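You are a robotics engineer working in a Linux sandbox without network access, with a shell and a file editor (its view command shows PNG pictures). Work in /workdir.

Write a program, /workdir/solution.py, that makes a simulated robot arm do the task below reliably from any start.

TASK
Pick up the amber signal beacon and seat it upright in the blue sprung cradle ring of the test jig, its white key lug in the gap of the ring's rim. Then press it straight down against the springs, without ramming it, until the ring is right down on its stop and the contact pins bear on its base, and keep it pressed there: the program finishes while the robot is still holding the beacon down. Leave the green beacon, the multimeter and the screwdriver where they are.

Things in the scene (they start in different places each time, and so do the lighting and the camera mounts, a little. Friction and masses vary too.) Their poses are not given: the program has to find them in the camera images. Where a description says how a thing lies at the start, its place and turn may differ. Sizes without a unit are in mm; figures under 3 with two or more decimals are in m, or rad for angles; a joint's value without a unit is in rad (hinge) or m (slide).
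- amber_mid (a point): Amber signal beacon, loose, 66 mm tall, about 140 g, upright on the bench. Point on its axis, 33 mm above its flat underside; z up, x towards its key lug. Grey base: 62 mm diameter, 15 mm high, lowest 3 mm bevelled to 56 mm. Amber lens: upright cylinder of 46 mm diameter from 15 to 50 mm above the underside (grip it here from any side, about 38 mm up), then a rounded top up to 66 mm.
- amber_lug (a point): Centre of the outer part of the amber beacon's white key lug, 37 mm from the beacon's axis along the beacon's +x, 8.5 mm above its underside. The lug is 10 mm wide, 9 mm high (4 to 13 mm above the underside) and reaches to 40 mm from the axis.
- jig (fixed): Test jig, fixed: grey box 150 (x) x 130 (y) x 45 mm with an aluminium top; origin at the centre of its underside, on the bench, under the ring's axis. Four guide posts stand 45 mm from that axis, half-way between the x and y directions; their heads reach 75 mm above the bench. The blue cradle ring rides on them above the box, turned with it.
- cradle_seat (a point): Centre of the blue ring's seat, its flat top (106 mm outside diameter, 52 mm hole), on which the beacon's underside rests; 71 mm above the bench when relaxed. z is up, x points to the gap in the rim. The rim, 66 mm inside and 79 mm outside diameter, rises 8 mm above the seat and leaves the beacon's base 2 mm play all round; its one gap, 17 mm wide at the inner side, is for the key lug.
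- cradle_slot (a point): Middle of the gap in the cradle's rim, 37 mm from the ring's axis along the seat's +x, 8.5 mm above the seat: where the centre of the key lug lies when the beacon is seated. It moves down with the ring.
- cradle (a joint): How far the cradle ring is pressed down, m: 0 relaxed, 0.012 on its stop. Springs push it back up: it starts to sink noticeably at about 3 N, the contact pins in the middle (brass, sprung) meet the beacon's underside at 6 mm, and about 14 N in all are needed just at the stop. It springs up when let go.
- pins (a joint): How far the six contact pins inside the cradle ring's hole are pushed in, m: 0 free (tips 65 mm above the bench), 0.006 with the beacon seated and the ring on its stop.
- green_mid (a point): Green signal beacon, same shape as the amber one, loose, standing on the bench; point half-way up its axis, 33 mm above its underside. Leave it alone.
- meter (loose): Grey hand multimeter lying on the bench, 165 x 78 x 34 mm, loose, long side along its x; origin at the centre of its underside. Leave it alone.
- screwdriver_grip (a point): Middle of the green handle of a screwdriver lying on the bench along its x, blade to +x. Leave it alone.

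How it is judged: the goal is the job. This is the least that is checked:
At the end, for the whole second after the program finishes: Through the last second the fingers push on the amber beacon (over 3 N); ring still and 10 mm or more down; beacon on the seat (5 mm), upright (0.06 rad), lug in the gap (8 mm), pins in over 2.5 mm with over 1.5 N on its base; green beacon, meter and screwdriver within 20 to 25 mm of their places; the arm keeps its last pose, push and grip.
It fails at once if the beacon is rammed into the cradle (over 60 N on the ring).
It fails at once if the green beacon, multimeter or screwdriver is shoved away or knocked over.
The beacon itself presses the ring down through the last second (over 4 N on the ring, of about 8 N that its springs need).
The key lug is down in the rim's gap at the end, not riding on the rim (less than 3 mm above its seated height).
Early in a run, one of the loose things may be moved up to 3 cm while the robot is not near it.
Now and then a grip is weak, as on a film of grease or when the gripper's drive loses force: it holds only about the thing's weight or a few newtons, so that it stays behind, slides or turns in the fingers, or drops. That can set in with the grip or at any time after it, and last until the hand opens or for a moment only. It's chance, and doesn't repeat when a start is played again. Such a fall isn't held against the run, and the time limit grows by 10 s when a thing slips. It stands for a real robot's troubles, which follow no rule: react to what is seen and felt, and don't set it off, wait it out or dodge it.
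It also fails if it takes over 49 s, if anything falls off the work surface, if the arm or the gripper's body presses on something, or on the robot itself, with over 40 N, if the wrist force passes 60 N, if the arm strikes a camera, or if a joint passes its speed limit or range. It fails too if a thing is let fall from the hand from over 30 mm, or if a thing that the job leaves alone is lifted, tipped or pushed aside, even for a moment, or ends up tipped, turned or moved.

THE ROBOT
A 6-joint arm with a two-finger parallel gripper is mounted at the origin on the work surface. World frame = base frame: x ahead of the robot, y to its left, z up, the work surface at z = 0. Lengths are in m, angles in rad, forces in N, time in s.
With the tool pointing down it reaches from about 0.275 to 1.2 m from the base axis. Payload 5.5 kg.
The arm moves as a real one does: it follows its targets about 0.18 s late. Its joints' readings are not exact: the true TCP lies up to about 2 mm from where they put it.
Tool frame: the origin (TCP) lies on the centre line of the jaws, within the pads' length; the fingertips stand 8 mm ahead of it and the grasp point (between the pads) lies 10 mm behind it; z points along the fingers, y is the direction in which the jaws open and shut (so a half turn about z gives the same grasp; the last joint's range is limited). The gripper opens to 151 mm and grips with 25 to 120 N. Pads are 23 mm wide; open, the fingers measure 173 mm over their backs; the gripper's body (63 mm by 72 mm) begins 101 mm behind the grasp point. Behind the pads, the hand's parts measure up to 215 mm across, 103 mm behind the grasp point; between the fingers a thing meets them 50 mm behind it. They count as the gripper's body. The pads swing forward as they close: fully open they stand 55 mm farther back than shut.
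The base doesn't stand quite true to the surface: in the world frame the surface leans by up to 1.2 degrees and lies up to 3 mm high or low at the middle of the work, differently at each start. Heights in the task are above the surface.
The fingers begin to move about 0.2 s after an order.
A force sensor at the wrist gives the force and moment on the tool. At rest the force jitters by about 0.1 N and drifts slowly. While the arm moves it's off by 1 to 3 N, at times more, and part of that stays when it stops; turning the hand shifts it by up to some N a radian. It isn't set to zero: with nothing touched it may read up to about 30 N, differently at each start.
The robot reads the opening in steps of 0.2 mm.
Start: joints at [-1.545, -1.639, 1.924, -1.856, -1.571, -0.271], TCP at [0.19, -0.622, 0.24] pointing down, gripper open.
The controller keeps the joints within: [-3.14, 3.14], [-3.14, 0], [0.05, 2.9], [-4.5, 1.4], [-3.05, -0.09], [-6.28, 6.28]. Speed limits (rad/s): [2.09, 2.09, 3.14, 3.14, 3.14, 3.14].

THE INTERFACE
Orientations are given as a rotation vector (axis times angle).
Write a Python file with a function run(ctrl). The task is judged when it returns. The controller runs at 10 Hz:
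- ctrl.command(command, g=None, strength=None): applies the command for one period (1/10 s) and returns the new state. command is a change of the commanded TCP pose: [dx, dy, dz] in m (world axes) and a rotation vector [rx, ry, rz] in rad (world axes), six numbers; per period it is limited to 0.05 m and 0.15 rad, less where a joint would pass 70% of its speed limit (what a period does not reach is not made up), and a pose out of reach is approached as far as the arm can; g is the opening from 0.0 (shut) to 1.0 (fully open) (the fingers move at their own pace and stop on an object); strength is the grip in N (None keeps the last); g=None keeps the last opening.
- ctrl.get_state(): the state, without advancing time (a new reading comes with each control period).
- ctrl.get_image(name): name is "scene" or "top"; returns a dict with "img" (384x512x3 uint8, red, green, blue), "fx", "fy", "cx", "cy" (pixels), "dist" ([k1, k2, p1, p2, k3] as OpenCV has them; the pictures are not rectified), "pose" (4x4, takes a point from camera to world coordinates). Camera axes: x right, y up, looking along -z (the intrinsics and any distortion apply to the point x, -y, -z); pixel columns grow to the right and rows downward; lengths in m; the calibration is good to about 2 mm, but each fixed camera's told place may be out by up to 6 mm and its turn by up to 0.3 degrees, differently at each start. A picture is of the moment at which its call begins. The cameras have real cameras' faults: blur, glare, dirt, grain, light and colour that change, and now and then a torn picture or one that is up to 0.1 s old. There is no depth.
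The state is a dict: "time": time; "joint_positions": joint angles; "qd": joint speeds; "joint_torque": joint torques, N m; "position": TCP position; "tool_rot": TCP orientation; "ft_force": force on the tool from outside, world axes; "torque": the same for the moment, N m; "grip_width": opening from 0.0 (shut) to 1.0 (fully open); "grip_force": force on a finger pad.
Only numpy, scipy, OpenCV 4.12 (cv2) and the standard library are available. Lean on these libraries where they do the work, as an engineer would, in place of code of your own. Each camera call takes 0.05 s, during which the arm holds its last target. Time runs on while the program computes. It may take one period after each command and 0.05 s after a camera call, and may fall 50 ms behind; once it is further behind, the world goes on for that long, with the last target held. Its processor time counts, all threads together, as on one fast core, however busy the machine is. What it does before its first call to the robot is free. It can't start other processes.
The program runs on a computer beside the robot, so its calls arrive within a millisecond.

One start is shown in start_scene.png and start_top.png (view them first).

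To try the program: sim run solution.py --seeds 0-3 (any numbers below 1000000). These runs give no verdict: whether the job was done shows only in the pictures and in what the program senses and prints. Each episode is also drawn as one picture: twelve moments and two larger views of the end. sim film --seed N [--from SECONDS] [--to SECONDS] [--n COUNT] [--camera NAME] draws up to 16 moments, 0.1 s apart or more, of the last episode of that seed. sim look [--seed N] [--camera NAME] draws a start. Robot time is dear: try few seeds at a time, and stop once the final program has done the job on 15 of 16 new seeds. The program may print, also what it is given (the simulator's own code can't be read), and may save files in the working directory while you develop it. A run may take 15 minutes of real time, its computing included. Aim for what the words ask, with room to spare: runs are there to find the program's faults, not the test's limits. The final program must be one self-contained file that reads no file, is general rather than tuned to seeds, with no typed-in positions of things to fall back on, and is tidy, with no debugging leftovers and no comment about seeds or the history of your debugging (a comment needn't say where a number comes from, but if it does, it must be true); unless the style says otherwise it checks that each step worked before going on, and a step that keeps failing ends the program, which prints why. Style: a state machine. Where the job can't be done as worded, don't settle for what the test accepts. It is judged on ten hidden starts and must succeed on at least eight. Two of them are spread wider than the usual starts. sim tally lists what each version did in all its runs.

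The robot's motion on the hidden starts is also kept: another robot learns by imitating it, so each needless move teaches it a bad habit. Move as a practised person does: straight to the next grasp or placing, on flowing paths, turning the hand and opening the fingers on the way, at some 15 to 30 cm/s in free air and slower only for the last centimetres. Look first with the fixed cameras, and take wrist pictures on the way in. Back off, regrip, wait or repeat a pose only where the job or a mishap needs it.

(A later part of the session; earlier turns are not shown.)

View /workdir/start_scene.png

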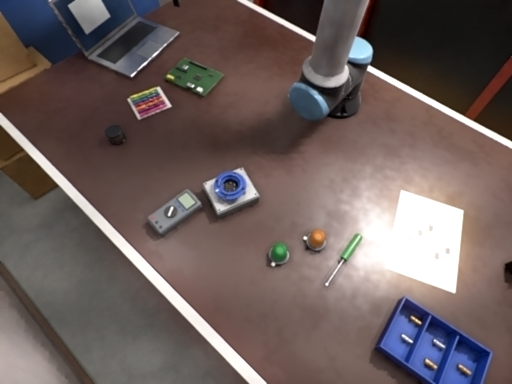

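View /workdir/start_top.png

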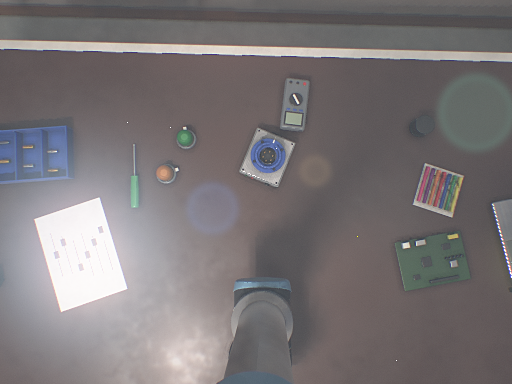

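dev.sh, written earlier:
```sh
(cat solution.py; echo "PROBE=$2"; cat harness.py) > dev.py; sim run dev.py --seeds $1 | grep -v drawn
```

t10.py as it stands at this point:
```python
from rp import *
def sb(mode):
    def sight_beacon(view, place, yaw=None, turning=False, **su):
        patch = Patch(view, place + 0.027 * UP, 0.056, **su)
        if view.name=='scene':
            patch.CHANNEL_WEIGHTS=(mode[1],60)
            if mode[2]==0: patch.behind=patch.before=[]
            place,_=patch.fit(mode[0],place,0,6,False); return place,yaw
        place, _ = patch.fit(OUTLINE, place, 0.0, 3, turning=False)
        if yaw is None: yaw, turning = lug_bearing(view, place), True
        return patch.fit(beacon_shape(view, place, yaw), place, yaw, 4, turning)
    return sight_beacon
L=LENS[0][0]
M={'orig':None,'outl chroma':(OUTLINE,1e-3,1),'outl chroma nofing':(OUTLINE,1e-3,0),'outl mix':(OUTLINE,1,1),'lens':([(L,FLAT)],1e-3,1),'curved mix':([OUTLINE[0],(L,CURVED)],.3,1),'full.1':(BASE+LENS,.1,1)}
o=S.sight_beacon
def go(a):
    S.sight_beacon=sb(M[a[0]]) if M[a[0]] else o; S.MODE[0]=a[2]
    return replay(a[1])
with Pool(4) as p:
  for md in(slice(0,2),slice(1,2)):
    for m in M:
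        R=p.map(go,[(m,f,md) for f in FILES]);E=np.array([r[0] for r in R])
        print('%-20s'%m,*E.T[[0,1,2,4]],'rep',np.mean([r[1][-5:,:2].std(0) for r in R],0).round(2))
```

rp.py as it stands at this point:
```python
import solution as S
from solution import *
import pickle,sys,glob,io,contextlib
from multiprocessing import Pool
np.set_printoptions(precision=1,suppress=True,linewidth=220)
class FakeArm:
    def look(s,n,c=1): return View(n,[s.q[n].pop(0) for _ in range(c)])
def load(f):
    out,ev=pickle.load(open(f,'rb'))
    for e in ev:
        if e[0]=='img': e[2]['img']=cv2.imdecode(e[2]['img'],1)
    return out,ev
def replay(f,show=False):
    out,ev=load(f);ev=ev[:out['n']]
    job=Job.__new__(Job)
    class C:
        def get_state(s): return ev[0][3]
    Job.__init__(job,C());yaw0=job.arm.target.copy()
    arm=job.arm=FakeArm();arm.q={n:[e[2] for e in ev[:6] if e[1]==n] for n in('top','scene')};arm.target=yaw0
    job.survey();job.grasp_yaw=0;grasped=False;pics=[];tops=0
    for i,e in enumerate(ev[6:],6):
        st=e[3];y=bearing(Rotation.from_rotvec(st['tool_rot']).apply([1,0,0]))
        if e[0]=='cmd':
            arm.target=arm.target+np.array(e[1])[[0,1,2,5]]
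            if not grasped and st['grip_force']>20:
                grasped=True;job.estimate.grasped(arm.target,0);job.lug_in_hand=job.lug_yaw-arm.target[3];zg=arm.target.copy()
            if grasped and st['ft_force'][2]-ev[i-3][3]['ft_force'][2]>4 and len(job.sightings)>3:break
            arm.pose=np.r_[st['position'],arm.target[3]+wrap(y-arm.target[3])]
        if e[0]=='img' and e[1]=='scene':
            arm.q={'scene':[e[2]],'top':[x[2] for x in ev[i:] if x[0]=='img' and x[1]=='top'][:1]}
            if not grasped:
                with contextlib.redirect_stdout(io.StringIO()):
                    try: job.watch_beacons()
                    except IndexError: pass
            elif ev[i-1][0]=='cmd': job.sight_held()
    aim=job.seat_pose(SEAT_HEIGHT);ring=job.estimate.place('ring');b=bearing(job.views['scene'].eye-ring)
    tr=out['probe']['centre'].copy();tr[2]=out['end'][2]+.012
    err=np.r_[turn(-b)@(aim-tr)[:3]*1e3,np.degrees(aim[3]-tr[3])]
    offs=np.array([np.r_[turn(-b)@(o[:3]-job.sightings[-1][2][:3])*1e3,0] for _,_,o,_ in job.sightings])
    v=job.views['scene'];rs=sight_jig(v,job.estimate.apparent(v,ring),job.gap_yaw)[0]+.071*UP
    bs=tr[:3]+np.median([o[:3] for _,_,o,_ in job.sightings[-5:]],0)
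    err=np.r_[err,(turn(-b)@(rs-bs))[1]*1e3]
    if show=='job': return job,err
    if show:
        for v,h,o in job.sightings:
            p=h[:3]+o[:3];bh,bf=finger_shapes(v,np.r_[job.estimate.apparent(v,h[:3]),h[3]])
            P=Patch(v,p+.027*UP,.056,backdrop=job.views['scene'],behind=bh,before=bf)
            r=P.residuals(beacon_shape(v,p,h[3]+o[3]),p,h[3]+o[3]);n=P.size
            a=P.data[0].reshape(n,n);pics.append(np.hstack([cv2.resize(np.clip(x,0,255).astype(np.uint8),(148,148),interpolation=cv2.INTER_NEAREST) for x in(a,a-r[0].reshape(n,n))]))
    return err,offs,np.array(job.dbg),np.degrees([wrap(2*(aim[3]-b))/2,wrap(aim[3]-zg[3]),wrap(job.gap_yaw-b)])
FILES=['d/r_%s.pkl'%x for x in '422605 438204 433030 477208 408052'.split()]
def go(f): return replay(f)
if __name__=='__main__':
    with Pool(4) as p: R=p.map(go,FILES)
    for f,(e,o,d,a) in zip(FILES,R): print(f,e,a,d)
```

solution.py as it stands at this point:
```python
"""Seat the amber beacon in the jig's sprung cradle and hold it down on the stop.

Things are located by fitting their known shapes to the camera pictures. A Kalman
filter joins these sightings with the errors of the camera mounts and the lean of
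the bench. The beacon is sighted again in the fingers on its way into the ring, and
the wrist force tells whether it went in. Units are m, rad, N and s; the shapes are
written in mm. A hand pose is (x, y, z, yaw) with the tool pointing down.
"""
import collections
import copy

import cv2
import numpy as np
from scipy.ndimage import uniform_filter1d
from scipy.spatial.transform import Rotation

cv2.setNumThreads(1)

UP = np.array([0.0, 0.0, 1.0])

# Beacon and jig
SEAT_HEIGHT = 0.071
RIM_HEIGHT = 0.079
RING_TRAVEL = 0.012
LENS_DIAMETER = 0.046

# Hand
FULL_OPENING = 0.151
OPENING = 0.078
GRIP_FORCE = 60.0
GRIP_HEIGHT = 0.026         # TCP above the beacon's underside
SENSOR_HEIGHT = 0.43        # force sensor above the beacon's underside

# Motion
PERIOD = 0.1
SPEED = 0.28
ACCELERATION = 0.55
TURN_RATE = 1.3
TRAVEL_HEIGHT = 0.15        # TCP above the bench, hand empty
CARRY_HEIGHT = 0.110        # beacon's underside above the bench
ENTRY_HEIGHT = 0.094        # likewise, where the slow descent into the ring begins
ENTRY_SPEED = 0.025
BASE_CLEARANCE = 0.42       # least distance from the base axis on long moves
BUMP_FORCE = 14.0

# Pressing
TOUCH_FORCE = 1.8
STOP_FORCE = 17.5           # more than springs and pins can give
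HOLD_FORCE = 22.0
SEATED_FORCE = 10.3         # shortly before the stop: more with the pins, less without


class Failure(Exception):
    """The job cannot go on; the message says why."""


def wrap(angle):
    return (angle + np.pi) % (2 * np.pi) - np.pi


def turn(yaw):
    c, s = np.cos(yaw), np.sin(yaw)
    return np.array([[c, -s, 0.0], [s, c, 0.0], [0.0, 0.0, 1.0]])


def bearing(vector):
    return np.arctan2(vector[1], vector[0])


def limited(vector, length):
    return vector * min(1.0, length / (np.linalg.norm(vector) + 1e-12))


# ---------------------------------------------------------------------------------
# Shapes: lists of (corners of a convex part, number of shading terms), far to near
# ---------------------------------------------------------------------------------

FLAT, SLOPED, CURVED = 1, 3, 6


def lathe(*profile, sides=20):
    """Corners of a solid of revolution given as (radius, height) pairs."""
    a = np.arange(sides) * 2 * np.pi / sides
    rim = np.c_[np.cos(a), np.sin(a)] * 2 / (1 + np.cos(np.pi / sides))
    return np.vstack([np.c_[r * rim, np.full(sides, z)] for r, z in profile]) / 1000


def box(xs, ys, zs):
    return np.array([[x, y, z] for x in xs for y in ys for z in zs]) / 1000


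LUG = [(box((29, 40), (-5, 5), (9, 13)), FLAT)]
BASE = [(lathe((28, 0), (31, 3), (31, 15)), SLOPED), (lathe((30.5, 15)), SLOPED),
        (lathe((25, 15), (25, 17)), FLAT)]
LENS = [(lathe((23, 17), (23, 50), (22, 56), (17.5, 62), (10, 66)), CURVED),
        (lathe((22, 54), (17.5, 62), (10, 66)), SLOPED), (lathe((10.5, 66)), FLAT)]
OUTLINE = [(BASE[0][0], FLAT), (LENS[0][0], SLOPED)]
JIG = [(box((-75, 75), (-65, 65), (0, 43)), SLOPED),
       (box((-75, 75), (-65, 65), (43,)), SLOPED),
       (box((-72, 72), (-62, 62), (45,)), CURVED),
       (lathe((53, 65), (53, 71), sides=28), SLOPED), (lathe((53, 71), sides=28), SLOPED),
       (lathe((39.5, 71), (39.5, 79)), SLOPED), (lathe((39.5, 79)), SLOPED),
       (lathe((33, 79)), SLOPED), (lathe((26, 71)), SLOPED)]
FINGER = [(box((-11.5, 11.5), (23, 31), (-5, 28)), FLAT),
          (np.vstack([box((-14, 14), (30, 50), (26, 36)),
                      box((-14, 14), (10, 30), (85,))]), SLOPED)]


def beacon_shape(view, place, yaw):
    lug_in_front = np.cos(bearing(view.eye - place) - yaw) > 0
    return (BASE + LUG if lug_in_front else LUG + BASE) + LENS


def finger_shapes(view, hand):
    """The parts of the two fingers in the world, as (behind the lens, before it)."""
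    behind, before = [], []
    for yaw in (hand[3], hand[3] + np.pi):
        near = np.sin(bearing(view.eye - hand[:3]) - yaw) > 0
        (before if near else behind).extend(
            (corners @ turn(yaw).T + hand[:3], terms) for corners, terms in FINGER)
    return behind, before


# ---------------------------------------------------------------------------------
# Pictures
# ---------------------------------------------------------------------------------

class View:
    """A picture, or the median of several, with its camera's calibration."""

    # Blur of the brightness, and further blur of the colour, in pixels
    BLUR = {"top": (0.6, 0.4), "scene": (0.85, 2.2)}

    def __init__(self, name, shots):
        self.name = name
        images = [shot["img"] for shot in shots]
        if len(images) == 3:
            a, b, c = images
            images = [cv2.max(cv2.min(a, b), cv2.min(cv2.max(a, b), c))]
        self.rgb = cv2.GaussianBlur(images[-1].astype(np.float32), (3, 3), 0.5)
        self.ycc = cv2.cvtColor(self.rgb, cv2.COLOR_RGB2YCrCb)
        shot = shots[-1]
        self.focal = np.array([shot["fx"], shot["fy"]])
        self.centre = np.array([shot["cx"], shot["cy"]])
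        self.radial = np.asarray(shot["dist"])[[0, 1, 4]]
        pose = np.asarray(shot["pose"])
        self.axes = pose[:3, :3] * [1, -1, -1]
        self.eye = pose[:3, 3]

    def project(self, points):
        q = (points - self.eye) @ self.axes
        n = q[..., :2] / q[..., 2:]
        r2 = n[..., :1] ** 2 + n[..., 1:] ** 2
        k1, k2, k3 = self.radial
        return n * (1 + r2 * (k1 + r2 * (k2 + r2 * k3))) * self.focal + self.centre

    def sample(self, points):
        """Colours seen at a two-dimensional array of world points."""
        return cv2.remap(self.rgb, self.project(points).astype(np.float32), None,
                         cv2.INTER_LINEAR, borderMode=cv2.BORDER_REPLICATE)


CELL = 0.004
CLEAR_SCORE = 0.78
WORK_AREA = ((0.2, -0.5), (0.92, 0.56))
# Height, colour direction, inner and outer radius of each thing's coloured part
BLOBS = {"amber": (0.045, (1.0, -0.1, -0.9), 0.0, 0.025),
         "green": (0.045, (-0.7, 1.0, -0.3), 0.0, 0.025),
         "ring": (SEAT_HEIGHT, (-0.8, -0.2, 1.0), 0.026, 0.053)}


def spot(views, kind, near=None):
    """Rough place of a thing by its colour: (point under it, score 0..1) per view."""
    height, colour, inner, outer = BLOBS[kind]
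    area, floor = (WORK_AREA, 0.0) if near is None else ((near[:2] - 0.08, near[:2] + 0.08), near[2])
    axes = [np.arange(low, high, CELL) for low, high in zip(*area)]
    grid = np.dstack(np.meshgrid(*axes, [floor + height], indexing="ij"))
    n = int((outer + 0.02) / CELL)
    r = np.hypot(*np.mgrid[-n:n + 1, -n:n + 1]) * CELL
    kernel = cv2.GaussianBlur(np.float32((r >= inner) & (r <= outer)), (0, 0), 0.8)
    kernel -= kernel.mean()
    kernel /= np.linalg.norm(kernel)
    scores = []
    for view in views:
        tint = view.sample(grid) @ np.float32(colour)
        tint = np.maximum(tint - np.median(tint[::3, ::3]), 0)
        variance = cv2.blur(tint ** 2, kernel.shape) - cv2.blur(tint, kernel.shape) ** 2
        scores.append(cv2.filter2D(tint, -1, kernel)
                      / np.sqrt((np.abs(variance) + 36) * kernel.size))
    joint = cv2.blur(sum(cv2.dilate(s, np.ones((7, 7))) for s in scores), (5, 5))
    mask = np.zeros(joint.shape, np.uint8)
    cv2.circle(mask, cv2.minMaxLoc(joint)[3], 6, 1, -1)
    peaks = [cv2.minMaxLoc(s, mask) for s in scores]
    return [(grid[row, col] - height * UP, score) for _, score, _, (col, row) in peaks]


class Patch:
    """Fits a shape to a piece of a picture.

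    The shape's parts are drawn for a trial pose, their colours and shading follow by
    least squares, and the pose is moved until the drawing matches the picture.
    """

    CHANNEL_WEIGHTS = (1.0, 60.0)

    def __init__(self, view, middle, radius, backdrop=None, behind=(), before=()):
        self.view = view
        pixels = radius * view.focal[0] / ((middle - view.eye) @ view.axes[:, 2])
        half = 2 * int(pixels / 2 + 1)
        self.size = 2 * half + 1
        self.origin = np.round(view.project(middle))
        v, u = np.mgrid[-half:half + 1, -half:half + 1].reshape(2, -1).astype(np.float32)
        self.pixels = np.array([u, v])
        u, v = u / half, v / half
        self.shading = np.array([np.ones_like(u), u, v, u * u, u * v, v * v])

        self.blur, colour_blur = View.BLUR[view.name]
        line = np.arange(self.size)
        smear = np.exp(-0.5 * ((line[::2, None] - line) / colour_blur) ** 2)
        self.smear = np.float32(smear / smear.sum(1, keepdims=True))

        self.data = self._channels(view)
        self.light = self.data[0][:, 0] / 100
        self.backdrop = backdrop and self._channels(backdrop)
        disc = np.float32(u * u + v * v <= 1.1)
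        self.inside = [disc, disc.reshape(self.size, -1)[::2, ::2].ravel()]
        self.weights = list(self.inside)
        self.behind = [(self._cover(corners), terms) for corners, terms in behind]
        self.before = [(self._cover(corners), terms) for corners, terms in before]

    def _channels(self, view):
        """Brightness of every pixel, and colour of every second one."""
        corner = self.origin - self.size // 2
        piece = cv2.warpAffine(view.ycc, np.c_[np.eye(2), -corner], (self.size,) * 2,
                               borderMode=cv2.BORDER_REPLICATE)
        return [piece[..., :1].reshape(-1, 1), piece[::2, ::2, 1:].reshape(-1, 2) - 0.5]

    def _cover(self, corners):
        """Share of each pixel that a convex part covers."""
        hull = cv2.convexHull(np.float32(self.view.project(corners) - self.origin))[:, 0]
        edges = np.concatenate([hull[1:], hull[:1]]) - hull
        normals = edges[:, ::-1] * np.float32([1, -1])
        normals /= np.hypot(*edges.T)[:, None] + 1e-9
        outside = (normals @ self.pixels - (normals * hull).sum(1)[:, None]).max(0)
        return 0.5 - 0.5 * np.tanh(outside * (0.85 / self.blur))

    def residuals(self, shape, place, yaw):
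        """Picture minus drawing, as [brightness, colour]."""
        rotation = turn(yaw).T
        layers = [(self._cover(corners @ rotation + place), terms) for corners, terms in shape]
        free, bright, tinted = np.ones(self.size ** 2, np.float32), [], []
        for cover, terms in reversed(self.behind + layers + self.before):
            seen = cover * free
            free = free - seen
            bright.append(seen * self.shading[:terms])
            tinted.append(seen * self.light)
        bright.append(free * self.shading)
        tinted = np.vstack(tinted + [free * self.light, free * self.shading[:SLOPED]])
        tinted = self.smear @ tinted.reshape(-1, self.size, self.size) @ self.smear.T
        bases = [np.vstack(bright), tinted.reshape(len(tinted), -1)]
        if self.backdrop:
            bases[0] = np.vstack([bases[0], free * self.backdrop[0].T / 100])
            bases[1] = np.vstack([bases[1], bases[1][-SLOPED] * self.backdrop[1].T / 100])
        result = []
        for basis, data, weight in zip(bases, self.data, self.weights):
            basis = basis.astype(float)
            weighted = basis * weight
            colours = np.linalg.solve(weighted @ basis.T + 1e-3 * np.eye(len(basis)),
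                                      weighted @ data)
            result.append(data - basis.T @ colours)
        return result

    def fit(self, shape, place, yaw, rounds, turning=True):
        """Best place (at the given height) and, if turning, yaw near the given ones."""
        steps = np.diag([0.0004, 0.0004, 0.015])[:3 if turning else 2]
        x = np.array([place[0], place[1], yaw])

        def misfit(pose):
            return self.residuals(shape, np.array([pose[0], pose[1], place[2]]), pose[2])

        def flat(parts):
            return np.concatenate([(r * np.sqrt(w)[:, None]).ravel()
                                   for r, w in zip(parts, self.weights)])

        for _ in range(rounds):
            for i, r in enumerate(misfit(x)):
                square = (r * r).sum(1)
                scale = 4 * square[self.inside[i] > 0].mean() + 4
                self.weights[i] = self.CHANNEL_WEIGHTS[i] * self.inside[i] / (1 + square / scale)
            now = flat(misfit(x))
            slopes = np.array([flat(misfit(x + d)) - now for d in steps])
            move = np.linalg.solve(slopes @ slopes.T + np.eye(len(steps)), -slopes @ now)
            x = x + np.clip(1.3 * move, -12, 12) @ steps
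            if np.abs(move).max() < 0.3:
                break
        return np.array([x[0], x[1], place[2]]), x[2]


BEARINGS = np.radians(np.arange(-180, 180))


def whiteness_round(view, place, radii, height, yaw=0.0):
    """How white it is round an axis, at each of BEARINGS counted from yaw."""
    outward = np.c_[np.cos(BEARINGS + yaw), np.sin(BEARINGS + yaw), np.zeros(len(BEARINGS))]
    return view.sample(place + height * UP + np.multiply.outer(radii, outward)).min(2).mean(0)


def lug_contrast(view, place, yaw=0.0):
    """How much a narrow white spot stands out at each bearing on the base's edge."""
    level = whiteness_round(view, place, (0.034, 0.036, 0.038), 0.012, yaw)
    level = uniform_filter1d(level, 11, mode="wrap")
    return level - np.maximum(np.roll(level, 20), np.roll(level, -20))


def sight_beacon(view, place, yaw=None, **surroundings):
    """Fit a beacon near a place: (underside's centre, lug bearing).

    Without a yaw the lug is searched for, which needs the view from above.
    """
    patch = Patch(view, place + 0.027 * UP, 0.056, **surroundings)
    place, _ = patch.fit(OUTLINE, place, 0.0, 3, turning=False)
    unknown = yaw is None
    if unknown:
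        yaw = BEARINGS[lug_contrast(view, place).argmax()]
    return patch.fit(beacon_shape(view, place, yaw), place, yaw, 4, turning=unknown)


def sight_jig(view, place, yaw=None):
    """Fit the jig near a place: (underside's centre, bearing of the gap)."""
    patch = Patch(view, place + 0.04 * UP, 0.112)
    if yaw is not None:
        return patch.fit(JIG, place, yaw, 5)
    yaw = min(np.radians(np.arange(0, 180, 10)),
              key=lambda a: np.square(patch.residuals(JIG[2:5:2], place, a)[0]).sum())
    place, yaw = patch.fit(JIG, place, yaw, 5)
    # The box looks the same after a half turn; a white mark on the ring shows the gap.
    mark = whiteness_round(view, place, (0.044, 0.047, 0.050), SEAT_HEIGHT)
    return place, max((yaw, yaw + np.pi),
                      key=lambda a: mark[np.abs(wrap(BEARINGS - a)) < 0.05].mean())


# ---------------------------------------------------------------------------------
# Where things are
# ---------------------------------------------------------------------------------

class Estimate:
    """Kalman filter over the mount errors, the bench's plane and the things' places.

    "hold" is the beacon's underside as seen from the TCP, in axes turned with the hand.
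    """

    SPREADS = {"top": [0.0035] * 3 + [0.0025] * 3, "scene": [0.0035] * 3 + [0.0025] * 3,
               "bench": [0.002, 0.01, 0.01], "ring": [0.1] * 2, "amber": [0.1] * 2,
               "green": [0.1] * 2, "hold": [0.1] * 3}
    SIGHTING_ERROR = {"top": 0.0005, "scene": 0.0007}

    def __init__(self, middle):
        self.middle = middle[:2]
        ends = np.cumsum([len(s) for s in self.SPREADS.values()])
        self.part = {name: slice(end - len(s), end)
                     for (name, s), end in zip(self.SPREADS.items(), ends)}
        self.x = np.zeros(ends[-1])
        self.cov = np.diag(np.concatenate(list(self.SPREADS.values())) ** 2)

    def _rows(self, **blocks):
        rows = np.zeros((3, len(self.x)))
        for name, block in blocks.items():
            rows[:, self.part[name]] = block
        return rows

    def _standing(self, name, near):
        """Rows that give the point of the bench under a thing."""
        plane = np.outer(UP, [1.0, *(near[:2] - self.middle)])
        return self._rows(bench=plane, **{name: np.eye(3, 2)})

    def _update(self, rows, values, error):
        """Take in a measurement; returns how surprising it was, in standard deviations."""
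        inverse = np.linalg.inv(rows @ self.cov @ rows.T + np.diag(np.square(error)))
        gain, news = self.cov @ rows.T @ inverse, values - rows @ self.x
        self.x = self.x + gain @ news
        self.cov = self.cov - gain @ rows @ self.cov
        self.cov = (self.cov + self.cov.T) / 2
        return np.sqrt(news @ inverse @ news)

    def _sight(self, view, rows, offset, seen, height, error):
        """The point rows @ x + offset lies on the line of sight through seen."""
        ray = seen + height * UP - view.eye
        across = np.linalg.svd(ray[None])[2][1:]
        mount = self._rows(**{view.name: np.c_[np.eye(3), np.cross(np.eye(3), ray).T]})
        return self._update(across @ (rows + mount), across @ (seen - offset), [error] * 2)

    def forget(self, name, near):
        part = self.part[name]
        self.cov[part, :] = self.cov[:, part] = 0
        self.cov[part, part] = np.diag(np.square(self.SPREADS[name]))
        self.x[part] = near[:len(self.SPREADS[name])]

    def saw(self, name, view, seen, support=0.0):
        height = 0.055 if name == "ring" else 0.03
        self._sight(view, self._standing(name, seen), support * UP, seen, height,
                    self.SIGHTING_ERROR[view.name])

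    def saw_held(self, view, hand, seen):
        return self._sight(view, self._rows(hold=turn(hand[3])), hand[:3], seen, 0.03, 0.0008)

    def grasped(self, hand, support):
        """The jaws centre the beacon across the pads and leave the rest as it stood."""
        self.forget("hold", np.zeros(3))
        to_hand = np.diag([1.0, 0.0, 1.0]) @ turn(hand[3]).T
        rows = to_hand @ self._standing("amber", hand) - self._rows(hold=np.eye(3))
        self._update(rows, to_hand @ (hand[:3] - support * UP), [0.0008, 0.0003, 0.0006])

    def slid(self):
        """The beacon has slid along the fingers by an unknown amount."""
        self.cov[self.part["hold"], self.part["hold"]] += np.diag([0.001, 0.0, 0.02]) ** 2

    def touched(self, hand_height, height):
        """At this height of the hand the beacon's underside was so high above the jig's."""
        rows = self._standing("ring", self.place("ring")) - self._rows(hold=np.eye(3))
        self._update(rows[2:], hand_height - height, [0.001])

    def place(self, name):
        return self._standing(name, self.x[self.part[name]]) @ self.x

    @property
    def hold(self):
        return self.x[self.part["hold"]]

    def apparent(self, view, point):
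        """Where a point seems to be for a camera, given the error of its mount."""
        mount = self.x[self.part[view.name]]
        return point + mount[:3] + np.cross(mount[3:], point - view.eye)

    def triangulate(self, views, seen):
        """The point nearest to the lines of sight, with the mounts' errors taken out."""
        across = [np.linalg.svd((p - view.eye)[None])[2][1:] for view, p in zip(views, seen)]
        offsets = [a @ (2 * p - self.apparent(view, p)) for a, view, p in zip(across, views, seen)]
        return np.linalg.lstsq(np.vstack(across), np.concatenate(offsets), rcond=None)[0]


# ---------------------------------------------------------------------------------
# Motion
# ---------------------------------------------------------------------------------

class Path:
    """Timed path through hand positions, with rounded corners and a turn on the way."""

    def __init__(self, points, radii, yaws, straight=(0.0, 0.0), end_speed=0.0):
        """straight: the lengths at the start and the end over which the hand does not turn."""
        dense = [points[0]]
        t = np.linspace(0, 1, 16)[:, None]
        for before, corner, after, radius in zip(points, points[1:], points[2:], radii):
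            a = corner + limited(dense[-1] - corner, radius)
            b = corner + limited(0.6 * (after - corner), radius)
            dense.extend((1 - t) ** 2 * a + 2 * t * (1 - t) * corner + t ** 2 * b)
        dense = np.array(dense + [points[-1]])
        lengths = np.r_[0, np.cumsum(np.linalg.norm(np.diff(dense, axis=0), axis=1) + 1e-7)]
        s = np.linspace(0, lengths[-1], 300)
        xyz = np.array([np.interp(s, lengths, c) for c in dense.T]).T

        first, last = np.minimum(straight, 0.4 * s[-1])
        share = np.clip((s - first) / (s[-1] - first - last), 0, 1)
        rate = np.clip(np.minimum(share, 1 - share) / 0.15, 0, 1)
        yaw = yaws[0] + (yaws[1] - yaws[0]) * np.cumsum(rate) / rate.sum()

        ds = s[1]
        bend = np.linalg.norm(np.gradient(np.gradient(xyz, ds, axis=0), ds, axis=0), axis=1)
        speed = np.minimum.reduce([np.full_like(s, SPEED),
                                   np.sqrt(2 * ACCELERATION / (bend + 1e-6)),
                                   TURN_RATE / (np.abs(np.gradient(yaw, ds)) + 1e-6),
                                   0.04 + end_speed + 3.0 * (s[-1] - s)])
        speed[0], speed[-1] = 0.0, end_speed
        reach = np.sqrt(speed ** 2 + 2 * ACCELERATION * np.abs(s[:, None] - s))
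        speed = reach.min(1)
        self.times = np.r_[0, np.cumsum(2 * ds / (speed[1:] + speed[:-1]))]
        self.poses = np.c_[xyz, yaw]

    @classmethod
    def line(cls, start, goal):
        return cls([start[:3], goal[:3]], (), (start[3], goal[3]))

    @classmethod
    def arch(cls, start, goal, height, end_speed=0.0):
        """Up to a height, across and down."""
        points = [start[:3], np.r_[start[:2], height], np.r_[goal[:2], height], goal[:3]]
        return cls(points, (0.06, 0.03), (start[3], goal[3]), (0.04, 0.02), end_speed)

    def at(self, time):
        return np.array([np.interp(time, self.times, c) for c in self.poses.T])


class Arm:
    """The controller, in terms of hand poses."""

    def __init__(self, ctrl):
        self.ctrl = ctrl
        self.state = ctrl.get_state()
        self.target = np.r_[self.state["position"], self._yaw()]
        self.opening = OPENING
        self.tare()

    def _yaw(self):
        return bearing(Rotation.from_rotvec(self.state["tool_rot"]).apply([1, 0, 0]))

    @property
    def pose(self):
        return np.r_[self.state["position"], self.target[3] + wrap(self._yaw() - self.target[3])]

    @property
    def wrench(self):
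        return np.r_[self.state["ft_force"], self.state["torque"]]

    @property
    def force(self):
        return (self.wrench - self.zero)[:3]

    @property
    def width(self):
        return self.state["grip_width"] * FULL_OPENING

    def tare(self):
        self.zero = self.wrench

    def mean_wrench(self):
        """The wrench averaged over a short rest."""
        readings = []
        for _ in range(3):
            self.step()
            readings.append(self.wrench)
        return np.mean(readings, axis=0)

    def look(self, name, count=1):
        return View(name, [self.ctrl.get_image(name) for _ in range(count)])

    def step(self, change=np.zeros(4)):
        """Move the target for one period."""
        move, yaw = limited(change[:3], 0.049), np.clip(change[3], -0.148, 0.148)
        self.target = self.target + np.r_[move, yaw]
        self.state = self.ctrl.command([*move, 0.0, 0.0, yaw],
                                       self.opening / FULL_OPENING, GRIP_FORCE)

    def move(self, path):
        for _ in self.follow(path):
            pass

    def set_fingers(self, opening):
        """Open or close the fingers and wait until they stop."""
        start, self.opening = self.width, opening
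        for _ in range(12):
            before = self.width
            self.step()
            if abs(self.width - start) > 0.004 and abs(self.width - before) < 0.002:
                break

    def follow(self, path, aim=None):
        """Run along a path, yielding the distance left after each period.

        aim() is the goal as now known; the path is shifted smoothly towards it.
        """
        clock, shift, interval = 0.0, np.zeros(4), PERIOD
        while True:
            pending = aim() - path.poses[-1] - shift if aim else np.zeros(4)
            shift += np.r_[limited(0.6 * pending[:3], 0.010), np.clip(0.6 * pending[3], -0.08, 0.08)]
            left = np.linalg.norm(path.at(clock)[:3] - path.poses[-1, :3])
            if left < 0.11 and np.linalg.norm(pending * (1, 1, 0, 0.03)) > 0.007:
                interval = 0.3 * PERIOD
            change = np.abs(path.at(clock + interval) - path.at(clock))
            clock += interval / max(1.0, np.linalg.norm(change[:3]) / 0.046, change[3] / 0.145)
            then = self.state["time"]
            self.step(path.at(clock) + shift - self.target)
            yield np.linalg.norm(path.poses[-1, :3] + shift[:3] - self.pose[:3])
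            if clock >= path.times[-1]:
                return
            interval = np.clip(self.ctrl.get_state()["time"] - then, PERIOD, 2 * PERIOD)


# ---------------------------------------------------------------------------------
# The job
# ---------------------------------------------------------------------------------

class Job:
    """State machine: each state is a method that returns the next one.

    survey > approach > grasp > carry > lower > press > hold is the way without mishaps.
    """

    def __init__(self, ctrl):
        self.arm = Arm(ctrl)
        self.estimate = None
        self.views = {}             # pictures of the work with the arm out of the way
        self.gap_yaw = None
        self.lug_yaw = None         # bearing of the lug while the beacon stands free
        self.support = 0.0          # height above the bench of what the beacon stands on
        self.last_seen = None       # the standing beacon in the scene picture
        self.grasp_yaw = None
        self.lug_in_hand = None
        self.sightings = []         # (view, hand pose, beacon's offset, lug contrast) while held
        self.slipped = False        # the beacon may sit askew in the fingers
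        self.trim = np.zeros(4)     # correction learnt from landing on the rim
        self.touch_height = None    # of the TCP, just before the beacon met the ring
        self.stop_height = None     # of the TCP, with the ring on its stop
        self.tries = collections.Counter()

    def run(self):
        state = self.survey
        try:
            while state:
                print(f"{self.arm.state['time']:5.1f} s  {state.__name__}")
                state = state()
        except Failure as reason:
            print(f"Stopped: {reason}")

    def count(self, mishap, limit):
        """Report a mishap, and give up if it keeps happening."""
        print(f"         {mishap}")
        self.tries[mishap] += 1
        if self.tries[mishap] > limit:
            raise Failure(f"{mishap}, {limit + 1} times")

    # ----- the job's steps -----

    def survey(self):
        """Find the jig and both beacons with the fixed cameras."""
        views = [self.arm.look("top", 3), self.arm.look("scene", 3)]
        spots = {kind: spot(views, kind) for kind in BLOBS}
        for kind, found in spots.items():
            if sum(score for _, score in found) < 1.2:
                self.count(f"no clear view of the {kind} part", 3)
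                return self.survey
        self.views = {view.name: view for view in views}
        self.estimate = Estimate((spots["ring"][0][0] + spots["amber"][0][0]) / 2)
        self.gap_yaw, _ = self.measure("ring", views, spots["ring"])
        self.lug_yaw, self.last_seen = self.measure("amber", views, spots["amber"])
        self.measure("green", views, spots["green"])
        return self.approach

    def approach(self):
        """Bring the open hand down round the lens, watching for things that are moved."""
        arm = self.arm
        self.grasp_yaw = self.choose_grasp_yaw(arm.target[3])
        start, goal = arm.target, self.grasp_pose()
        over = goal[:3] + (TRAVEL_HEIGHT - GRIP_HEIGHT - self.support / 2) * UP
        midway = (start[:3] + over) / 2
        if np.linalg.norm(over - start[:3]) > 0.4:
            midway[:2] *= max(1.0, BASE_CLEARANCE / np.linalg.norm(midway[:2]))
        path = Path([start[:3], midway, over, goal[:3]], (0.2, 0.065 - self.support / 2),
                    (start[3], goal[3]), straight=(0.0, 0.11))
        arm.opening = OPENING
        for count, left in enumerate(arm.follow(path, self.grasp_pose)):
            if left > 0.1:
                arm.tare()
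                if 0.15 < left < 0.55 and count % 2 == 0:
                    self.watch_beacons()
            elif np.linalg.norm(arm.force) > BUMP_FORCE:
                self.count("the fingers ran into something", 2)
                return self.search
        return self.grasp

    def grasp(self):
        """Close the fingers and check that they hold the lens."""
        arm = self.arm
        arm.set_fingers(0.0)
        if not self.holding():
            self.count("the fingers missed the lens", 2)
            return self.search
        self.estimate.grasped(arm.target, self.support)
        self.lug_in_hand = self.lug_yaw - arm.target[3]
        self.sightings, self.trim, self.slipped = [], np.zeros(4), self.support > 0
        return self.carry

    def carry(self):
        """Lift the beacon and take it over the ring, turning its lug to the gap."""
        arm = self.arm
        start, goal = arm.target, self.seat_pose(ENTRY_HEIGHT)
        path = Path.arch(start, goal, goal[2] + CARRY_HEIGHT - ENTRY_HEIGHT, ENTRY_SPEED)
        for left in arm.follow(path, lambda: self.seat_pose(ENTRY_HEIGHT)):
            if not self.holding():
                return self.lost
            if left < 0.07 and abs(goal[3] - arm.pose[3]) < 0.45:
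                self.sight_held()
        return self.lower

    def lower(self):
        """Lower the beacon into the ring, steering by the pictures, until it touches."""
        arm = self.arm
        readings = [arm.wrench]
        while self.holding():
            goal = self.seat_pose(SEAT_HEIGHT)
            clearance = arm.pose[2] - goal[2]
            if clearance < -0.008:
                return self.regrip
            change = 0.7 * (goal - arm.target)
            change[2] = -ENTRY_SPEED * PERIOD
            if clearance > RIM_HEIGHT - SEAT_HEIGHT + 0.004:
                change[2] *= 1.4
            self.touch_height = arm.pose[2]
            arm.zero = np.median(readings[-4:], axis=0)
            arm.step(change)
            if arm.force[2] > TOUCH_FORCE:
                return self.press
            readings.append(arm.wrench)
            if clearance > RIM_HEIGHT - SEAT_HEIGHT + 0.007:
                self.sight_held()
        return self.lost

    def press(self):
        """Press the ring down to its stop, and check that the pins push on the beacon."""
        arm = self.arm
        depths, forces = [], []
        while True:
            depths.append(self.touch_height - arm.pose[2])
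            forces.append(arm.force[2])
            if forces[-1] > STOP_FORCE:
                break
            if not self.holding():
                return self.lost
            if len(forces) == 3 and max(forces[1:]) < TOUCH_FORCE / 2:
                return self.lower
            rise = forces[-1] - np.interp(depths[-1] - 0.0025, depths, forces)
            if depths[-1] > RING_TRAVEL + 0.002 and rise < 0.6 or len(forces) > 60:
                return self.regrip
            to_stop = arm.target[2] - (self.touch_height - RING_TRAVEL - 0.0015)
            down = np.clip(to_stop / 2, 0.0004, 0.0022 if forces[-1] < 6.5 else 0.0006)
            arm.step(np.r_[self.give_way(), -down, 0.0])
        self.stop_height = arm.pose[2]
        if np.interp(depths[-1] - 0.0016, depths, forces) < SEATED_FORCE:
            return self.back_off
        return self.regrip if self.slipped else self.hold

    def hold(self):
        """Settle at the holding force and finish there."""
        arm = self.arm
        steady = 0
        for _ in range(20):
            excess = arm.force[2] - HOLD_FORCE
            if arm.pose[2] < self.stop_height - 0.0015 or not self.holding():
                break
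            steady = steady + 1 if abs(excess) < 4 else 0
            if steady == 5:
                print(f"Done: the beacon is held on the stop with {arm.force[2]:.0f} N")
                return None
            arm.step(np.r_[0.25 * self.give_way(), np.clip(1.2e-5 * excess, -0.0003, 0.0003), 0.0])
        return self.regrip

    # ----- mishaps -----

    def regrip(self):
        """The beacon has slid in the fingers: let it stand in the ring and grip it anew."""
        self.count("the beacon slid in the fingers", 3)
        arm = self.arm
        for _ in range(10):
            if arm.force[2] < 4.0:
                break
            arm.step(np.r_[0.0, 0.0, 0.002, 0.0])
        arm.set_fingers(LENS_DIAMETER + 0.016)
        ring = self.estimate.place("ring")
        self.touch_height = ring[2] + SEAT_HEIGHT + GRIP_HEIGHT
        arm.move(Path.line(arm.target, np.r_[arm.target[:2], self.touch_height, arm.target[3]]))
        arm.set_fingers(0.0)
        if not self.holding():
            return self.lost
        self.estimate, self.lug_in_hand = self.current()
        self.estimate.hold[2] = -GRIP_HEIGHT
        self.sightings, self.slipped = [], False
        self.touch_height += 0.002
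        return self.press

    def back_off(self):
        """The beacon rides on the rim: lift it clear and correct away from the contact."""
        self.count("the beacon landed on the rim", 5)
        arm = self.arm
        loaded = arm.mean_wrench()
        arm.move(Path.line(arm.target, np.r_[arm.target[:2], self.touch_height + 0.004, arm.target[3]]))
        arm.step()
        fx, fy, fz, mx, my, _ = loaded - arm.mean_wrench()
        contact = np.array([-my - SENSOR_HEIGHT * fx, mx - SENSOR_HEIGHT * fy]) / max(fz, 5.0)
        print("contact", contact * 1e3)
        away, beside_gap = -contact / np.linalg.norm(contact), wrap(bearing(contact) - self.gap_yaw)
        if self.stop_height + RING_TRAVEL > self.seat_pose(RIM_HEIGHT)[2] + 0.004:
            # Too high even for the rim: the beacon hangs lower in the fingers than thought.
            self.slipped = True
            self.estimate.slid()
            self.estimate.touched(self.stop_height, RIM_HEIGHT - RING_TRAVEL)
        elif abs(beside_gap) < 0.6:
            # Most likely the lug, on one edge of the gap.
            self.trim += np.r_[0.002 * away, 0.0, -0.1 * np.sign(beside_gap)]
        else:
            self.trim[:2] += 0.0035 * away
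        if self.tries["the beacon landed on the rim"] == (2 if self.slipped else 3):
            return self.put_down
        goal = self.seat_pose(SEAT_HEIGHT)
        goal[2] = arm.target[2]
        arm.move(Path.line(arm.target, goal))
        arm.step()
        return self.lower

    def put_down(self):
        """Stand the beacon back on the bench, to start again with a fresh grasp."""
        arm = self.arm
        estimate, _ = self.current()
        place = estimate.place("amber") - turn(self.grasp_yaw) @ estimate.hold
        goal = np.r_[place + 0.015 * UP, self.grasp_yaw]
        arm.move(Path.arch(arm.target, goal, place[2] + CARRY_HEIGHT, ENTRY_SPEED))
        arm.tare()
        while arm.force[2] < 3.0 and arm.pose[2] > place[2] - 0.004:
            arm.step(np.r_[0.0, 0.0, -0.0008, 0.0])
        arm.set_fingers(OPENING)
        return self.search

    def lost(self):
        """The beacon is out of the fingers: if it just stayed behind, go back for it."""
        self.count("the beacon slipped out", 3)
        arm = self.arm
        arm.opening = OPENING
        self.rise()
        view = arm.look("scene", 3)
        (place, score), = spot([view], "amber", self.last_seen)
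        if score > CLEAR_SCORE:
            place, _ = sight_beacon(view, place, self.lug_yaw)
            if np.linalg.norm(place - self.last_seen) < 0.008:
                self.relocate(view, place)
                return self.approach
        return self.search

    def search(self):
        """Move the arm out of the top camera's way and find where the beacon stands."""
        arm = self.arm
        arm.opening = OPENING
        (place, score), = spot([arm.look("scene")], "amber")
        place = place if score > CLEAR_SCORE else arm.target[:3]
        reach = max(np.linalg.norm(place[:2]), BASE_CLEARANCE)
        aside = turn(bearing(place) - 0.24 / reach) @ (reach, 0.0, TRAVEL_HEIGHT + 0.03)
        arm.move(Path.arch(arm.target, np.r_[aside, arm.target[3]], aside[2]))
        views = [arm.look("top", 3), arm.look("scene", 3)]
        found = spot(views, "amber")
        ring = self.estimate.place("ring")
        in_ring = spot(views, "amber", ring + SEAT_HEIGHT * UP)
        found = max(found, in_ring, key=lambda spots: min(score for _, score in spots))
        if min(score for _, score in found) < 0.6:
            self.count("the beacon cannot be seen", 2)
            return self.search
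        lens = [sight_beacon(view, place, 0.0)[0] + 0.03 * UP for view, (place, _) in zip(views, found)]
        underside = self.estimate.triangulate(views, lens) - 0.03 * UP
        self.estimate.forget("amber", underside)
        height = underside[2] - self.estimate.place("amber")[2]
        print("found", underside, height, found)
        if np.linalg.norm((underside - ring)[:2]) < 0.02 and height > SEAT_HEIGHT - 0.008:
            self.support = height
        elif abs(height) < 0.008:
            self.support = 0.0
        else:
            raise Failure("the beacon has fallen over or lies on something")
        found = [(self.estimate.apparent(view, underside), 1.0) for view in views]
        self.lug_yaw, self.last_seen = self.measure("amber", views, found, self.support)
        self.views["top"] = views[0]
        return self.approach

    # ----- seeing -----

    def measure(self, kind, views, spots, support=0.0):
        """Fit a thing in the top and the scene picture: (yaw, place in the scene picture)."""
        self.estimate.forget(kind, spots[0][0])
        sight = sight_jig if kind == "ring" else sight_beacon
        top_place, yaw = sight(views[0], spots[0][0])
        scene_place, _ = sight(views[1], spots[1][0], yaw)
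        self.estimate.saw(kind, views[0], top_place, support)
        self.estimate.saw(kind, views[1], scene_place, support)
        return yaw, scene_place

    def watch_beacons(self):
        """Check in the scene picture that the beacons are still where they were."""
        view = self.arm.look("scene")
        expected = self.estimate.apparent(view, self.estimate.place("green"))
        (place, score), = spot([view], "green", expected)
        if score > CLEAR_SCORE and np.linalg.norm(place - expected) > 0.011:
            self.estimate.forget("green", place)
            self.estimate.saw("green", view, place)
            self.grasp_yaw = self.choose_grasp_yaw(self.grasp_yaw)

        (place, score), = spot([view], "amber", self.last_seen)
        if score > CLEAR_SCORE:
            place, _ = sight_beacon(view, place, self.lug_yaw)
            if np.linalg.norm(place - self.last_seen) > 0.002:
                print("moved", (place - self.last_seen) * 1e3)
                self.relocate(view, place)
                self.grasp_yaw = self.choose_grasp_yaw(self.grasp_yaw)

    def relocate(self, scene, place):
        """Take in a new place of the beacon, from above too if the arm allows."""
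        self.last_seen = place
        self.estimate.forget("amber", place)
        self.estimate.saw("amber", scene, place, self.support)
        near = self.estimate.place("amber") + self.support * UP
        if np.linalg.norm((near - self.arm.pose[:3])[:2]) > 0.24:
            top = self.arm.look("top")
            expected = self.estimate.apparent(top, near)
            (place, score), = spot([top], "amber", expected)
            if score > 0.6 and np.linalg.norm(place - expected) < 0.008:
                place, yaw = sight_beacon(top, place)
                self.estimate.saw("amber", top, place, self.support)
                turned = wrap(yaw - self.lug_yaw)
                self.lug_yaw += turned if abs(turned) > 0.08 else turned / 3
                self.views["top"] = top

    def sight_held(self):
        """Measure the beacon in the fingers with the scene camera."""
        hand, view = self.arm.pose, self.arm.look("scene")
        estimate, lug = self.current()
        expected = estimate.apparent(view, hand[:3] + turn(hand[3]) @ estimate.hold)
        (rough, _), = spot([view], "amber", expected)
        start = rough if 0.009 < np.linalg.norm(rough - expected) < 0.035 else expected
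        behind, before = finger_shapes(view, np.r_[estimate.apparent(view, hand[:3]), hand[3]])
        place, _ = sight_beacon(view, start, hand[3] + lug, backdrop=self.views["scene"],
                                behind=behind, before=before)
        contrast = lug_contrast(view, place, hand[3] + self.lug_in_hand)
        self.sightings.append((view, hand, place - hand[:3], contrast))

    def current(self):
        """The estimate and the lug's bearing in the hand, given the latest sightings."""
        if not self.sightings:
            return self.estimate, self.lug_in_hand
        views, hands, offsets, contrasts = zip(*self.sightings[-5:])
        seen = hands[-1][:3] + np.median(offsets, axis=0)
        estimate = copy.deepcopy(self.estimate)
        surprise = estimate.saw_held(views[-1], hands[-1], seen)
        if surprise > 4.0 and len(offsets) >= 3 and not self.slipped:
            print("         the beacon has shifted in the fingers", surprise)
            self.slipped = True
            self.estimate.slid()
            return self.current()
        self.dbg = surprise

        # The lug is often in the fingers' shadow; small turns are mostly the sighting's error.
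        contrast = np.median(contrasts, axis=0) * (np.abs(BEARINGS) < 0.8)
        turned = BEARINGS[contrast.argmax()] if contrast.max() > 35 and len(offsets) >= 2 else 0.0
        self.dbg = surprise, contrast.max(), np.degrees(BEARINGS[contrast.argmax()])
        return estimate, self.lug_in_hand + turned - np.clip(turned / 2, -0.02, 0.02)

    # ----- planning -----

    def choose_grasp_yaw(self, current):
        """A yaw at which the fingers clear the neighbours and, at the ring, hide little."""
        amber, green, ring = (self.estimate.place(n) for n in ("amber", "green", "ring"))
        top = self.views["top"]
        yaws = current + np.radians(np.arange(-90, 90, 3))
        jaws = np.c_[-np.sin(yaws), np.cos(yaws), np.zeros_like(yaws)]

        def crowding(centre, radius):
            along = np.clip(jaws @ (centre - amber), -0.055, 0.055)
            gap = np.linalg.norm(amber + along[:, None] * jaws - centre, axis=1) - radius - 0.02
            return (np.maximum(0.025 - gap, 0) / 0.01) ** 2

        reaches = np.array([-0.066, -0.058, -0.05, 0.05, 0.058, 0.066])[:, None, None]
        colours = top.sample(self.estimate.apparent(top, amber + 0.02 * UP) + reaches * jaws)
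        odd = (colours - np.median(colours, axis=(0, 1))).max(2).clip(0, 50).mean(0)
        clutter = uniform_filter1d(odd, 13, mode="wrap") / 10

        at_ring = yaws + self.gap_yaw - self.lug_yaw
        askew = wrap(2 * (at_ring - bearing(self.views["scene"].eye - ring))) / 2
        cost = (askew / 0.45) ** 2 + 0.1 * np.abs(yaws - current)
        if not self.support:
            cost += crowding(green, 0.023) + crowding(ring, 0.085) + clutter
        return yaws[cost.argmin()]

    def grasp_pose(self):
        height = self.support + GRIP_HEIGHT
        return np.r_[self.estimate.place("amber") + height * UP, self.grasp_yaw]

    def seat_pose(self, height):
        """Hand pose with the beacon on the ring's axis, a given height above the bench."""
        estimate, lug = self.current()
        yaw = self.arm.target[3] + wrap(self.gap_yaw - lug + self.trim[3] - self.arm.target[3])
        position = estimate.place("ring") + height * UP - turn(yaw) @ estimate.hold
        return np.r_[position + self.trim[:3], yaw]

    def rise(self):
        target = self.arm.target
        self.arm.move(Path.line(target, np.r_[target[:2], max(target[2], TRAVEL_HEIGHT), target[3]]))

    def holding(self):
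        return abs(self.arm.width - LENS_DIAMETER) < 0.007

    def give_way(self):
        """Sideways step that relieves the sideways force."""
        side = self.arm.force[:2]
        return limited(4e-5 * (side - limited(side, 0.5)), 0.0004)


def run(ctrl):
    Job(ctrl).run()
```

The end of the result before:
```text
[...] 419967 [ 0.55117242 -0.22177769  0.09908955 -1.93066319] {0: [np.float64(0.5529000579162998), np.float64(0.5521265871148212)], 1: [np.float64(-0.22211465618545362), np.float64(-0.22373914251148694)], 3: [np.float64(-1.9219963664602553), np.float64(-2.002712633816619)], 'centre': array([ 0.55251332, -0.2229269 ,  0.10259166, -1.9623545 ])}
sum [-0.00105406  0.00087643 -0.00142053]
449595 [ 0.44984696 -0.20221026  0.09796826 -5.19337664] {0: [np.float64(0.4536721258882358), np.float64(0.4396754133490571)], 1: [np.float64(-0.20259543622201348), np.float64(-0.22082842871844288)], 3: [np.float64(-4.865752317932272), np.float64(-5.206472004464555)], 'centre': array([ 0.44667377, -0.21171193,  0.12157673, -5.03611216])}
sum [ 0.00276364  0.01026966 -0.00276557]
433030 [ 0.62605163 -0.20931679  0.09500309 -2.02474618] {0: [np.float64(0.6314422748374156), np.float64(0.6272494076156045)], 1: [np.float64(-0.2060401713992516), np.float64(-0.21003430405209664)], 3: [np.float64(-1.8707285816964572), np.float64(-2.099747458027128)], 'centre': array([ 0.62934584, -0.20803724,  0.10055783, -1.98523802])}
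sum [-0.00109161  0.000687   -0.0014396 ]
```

```bash
cd /workdir; python3 - <<'E'
s=open('solution.py').read()
def rep(a,b):
    global s
    assert s.count(a)==1,(s.count(a),a)
    s=s.replace(a,b)
rep('''        """Move the target for one period."""
        move, yaw = limited(change[:3], 0.049), np.clip(change[3], -0.148, 0.148)
        self.target = self.target + np.r_[move, yaw]
        self.state = self.ctrl.command([*move, 0.0, 0.0, yaw],
                                       self.opening / FULL_OPENING, GRIP_FORCE)
''','''        """Move the target for one period, by no more than the controller will pass on."""
        change = change / self._excess(change)
        self.target = self.target + change
        self.state = self.ctrl.command([*change[:3], 0.0, 0.0, change[3]],
                                       self.opening / FULL_OPENING, GRIP_FORCE)

    def _excess(self, change):
        """Factor (1 or more) by which a change is too large for one period."""
        swing = wrap(base_angle(self.target + change) - base_angle(self.target))
        return max(1.0, np.linalg.norm(change[:3]) / 0.046, abs(change[3]) / 0.145,
                   abs(swing) / 0.13, abs(change[3] - swing) / 0.2)

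    def resync(self):
        """At rest: take the measured pose as the target if the two have parted."""
        if np.linalg.norm((self.pose - self.target) * (1, 1, 1, 0.1)) > 0.002:
            self.target = self.pose
''')
rep('''class Arm:''','''def base_angle(hand):
    """Angle of the arm's first joint, up to a constant."""
    return bearing(hand) - np.arcsin(min(1.0, WRIST_OFFSET / np.linalg.norm(hand[:2])))


class Arm:''')
rep("BUMP_FORCE = 14.0\n","WRIST_OFFSET = 0.17         # of the tool's axis from the plane of the arm\nBUMP_FORCE = 14.0\n")
rep('''            change = np.abs(path.at(clock + interval) - path.at(clock))
            clock += interval / max(1.0, np.linalg.norm(change[:3]) / 0.046, change[3] / 0.145)
''','''            clock += interval / self._excess(path.at(clock + interval) + shift - self.target)
''')
rep('''            if clock >= path.times[-1]:
                return
''','''            if clock >= path.times[-1] and np.linalg.norm(pending * (1, 1, 1, 0.03)) < 0.004:
                return
''')
rep("0.04 + end_speed + 3.0 * (s[-1] - s)])","0.04 + end_speed + np.interp(s[-1] - s, *EASE_IN)])")
rep("TRAVEL_HEIGHT = 0.15 ","EASE_IN = ((0.0, 0.04, 0.12, 0.22), (0.0, 0.10, 0.13, 0.24))   # distance left, speed gain\nTRAVEL_HEIGHT = 0.12 ")
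rep('''        over = goal[:3] + (TRAVEL_HEIGHT - GRIP_HEIGHT - self.support / 2) * UP''','''        over = goal[:3] + (TRAVEL_HEIGHT - GRIP_HEIGHT) * UP''')
rep("(0.2, 0.065 - self.support / 2)","(0.2, 0.045)");rep("straight=(0.0, 0.11))","straight=(0.0, 0.08))")
rep('''            if left > 0.1:
                arm.tare()
                if 0.15 < left < 0.55 and count % 2 == 0:
                    self.watch_beacons()
''','''            if left > 0.09:
                arm.tare()
                if left < 0.22 or left < 0.55 and count % 2 == 0:
                    self.watch_beacons(tolerance=0.003 if left > 0.22 else 0.006)
''')
rep("def watch_beacons(self):","def watch_beacons(self, tolerance):");rep("self.last_seen) > 0.002:","self.last_seen) > tolerance:")
rep('''        arm.set_fingers(0.0)
        if not self.holding():
            self.count("the fingers missed''','''        arm.set_fingers(0.0)
        arm.resync()
        if not self.holding():
            self.count("the fingers missed''')
rep('''        contact = np.array([-my - SENSOR_HEIGHT * fx, mx - SENSOR_HEIGHT * fy]) / max(fz, 5.0)
''','''        arm.resync()
        contact = np.array([-my - SENSOR_HEIGHT * fx, mx - SENSOR_HEIGHT * fy]) / max(fz, 5.0)
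        contact -= (turn(arm.target[3]) @ self.current()[0].hold)[:2]
''')
rep("SENSOR_HEIGHT = 0.43","SENSOR_HEIGHT = 0.42")
rep('''        depths, forces = [], []
''','''        expected = self.touch_height - (self.seat_pose(SEAT_HEIGHT)[2] - RING_TRAVEL)
        depths, forces = [], []
''')
rep("if depths[-1] > RING_TRAVEL + 0.002 and rise < 0.6 or len(forces) > 60:","overdue = depths[-1] > max(RING_TRAVEL, expected) + 0.002\n            if overdue and rise < 0.6 or len(forces) > 60:")
rep('''        if np.interp(depths[-1] - 0.0016, depths, forces) < SEATED_FORCE:
            return self.back_off''','''        deep_enough = depths[-1] > max(0.009, expected - 0.007)
        if not deep_enough or np.interp(depths[-1] - 0.0016, depths, forces) < SEATED_FORCE:
            return self.back_off''')
# lug in hand
rep("def sight_beacon(view, place, yaw=None, **surroundings):","def sight_beacon(view, place, yaw=None, turning=False, **surroundings):")
rep('''    unknown = yaw is None
    if unknown:
        yaw = BEARINGS[lug_contrast(view, place).argmax()]
    return patch.fit(beacon_shape(view, place, yaw), place, yaw, 4, turning=unknown)''','''    if yaw is None:
        yaw, turning = BEARINGS[lug_contrast(view, place).argmax()], True
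    return patch.fit(beacon_shape(view, place, yaw), place, yaw, 4, turning)''')
a=s.index("        place, _ = sight_beacon(view, start");b=s.index("    def current")
s=s[:a]+'''        contrast = lug_contrast(view, start, hand[3] + lug) * (np.abs(BEARINGS) < 0.8)
        clear = contrast.max() > LUG_CONTRAST     # the lug often lies in the fingers' shadow
        yaw = hand[3] + lug + clear * BEARINGS[contrast.argmax()]
        place, yaw = sight_beacon(view, start, yaw, turning=clear,
                                  backdrop=self.views["scene"], behind=behind, before=before)
        turned = wrap(yaw - hand[3] - self.lug_in_hand) if clear else 0.0
        self.sightings.append((view, hand, place - hand[:3], turned))

'''+s[b:]
rep("views, hands, offsets, contrasts = zip","views, hands, offsets, turns = zip")
a=s.index("        self.dbg = surprise\n");b=s.index("    # ----- planning")
s=s[:a]+'''        turned = np.median(turns + (0.0,))
        self.dbg = surprise, *np.degrees(turns)
        return estimate, self.lug_in_hand + turned - np.clip(turned / 2, -0.02, 0.02)

'''+s[b:]
rep("beacon's offset, lug contrast)","beacon's offset and turn)")
rep("CLEAR_SCORE = 0.78\n","CLEAR_SCORE = 0.78\nLUG_CONTRAST = 60\n")
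rep("TRAVEL_HEIGHT + 0.03)","TRAVEL_HEIGHT + 0.05)");rep("max(target[2], TRAVEL_HEIGHT)","max(target[2], TRAVEL_HEIGHT + 0.03)")
open('solution.py','w').write(s)
s=open('rp.py').read()
s=s.replace("job.watch_beacons()","job.watch_beacons(.003)").replace("408052'","408052 463110 419967'")
open('rp.py','w').write(s)
E
OMP_NUM_THREADS=1 python3 rp.py; bash dev.sh 9-12 1
```

```text
d/r_422605.pkl [-0.3 -0.2 -1.9  0.7 -0. ] [ -3.  -65.  -46.1] [1.9 3.7 3.2 3.1 2.6 1.1]
d/r_438204.pkl [ 0.3  1.6 -2.9 -1.1  1. ] [   0.2 -163.8  -77.7] [1.3 0.  0.  0.  0.  0. ]
d/r_433030.pkl [-1.   0.4 -3.2 -2.7 -0.3] [   3.  -103.4  -73.2] [ 0.9 -5.3 -5.5 -4.8 -5.5 -7.1]
d/r_477208.pkl [ 1.8 -0.3  0.8  0.4 -0.2] [   0.3 -116.1  -54.8] [ 0.4  0.   0.   0.   0.  -2.8]
d/r_408052.pkl [ 1.9  1.7  0.2 -1.4  1.7] [  1.5  47.6 -60.6] [ 0.9 -0.4 -0.4 -1.   1.3 -0. ]
d/r_463110.pkl [-2.4 -1.   0.8  0.5 -0.7] [  0.2  65.6 -29.7] [ 1.8  0.   0.   0.   0.  -6.8]
d/r_419967.pkl [ 0.1 -2.7 -3.  -4.  -2.4] [  4.  -97.4 -86.4] [ 1.1  0.  -6.8  0.   0.   0. ]
seed 9: ran (23.9 s, 0.2 s of it while the program computed)
  peaks (forces smoothed over 0.04 s; joint_speed as a share of its limit): {'wrist_N': 25.62, 'joint_speed': 0.52}
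  printed:
      0.0 s  survey
      0.0 s  approach
    moved [18.64  7.74  0.  ]
      4.8 s  grasp
      5.4 s  carry
      8.8 s  lower
      9.7 s  press
     11.0 s  hold
    Done: the beacon is held on the stop with 21 N
    stop - expected 3.966348247844947 force [-1.84  2.32 21.03] [1.72 6.63 5.5  5.3  4.32 4.25] 8
    truth - aim [ 1.11 -0.12  0.    1.41] play [array([-4.58]), array([-4.44]), array([-11.41])]
    d/r_449595.pkl
seed 10: ran (20.02 s, 0.12 s of it while the program computed)
  peaks (forces smoothed over 0.04 s; joint_speed as a share of its limit): {'wrist_N': 25.91, 'joint_speed': 0.41}
  printed:
      0.0 s  survey
      0.0 s  approach
    moved [  6.34 -20.25   0.  ]
      4.7 s  grasp
      5.3 s  carry
      7.8 s  lower
      8.9 s  press
     10.2 s  hold
    Done: the beacon is held on the stop with 21 N
    stop - expected -0.16689746286224771 force [-2.48  1.99 21.37] [ 0.84  3.13  2.56  2.64  0.45 -0.06] 8
    truth - aim [-0.86 -2.69  0.   -0.31] play [array([-1.43]), array([-4.77]), array([-7.98])]
    d/r_476313.pkl
seed 11: ran (22.54 s, 0.24 s of it while the program computed)
  peaks (forces smoothed over 0.04 s; joint_speed as a share of its limit): {'wrist_N': 24.73, 'joint_speed': 0.46}
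  printed:
      0.0 s  survey
      0.0 s  approach
    moved [-6.58 25.52  0.  ]
      4.4 s  grasp
      5.0 s  carry
      7.7 s  lower
      8.9 s  press
     10.0 s  hold
    Done: the beacon is held on the stop with 24 N
    stop - expected -0.3232655428242054 force [-5.1   3.24 24.46] [ 0.95  0.   -5.88 -3.71  0.    0.  ] 8
    truth - aim [ 0.71 -0.2   0.   -1.17] play [array([-4.53]), array([-4.64]), array([-13.12])]
    d/r_419967.pkl
seed 12: ran (21.51 s, 0.21 s of it while the program computed)
  peaks (forces smoothed over 0.04 s; joint_speed as a share of its limit): {'wrist_N': 28.19, 'joint_speed': 0.43}
  printed:
      0.0 s  survey
      0.0 s  approach
    moved [-12.95   8.94   0.  ]
      4.8 s  grasp
      5.5 s  carry
      8.2 s  lower
      9.2 s  press
     11.1 s  hold
    Done: the beacon is held on the stop with 20 N
    stop - expected -0.15050440038370805 force [-2.17  0.91 20.12] [ 1.74 -2.74 -4.16 -3.08 -3.11 -4.93] 8
    truth - aim [-0.97 -2.03  0.   -2.89] play [array([-1.88]), array([-3.99]), array([-13.12])]
    d/r_426148.pkl
4 run
```

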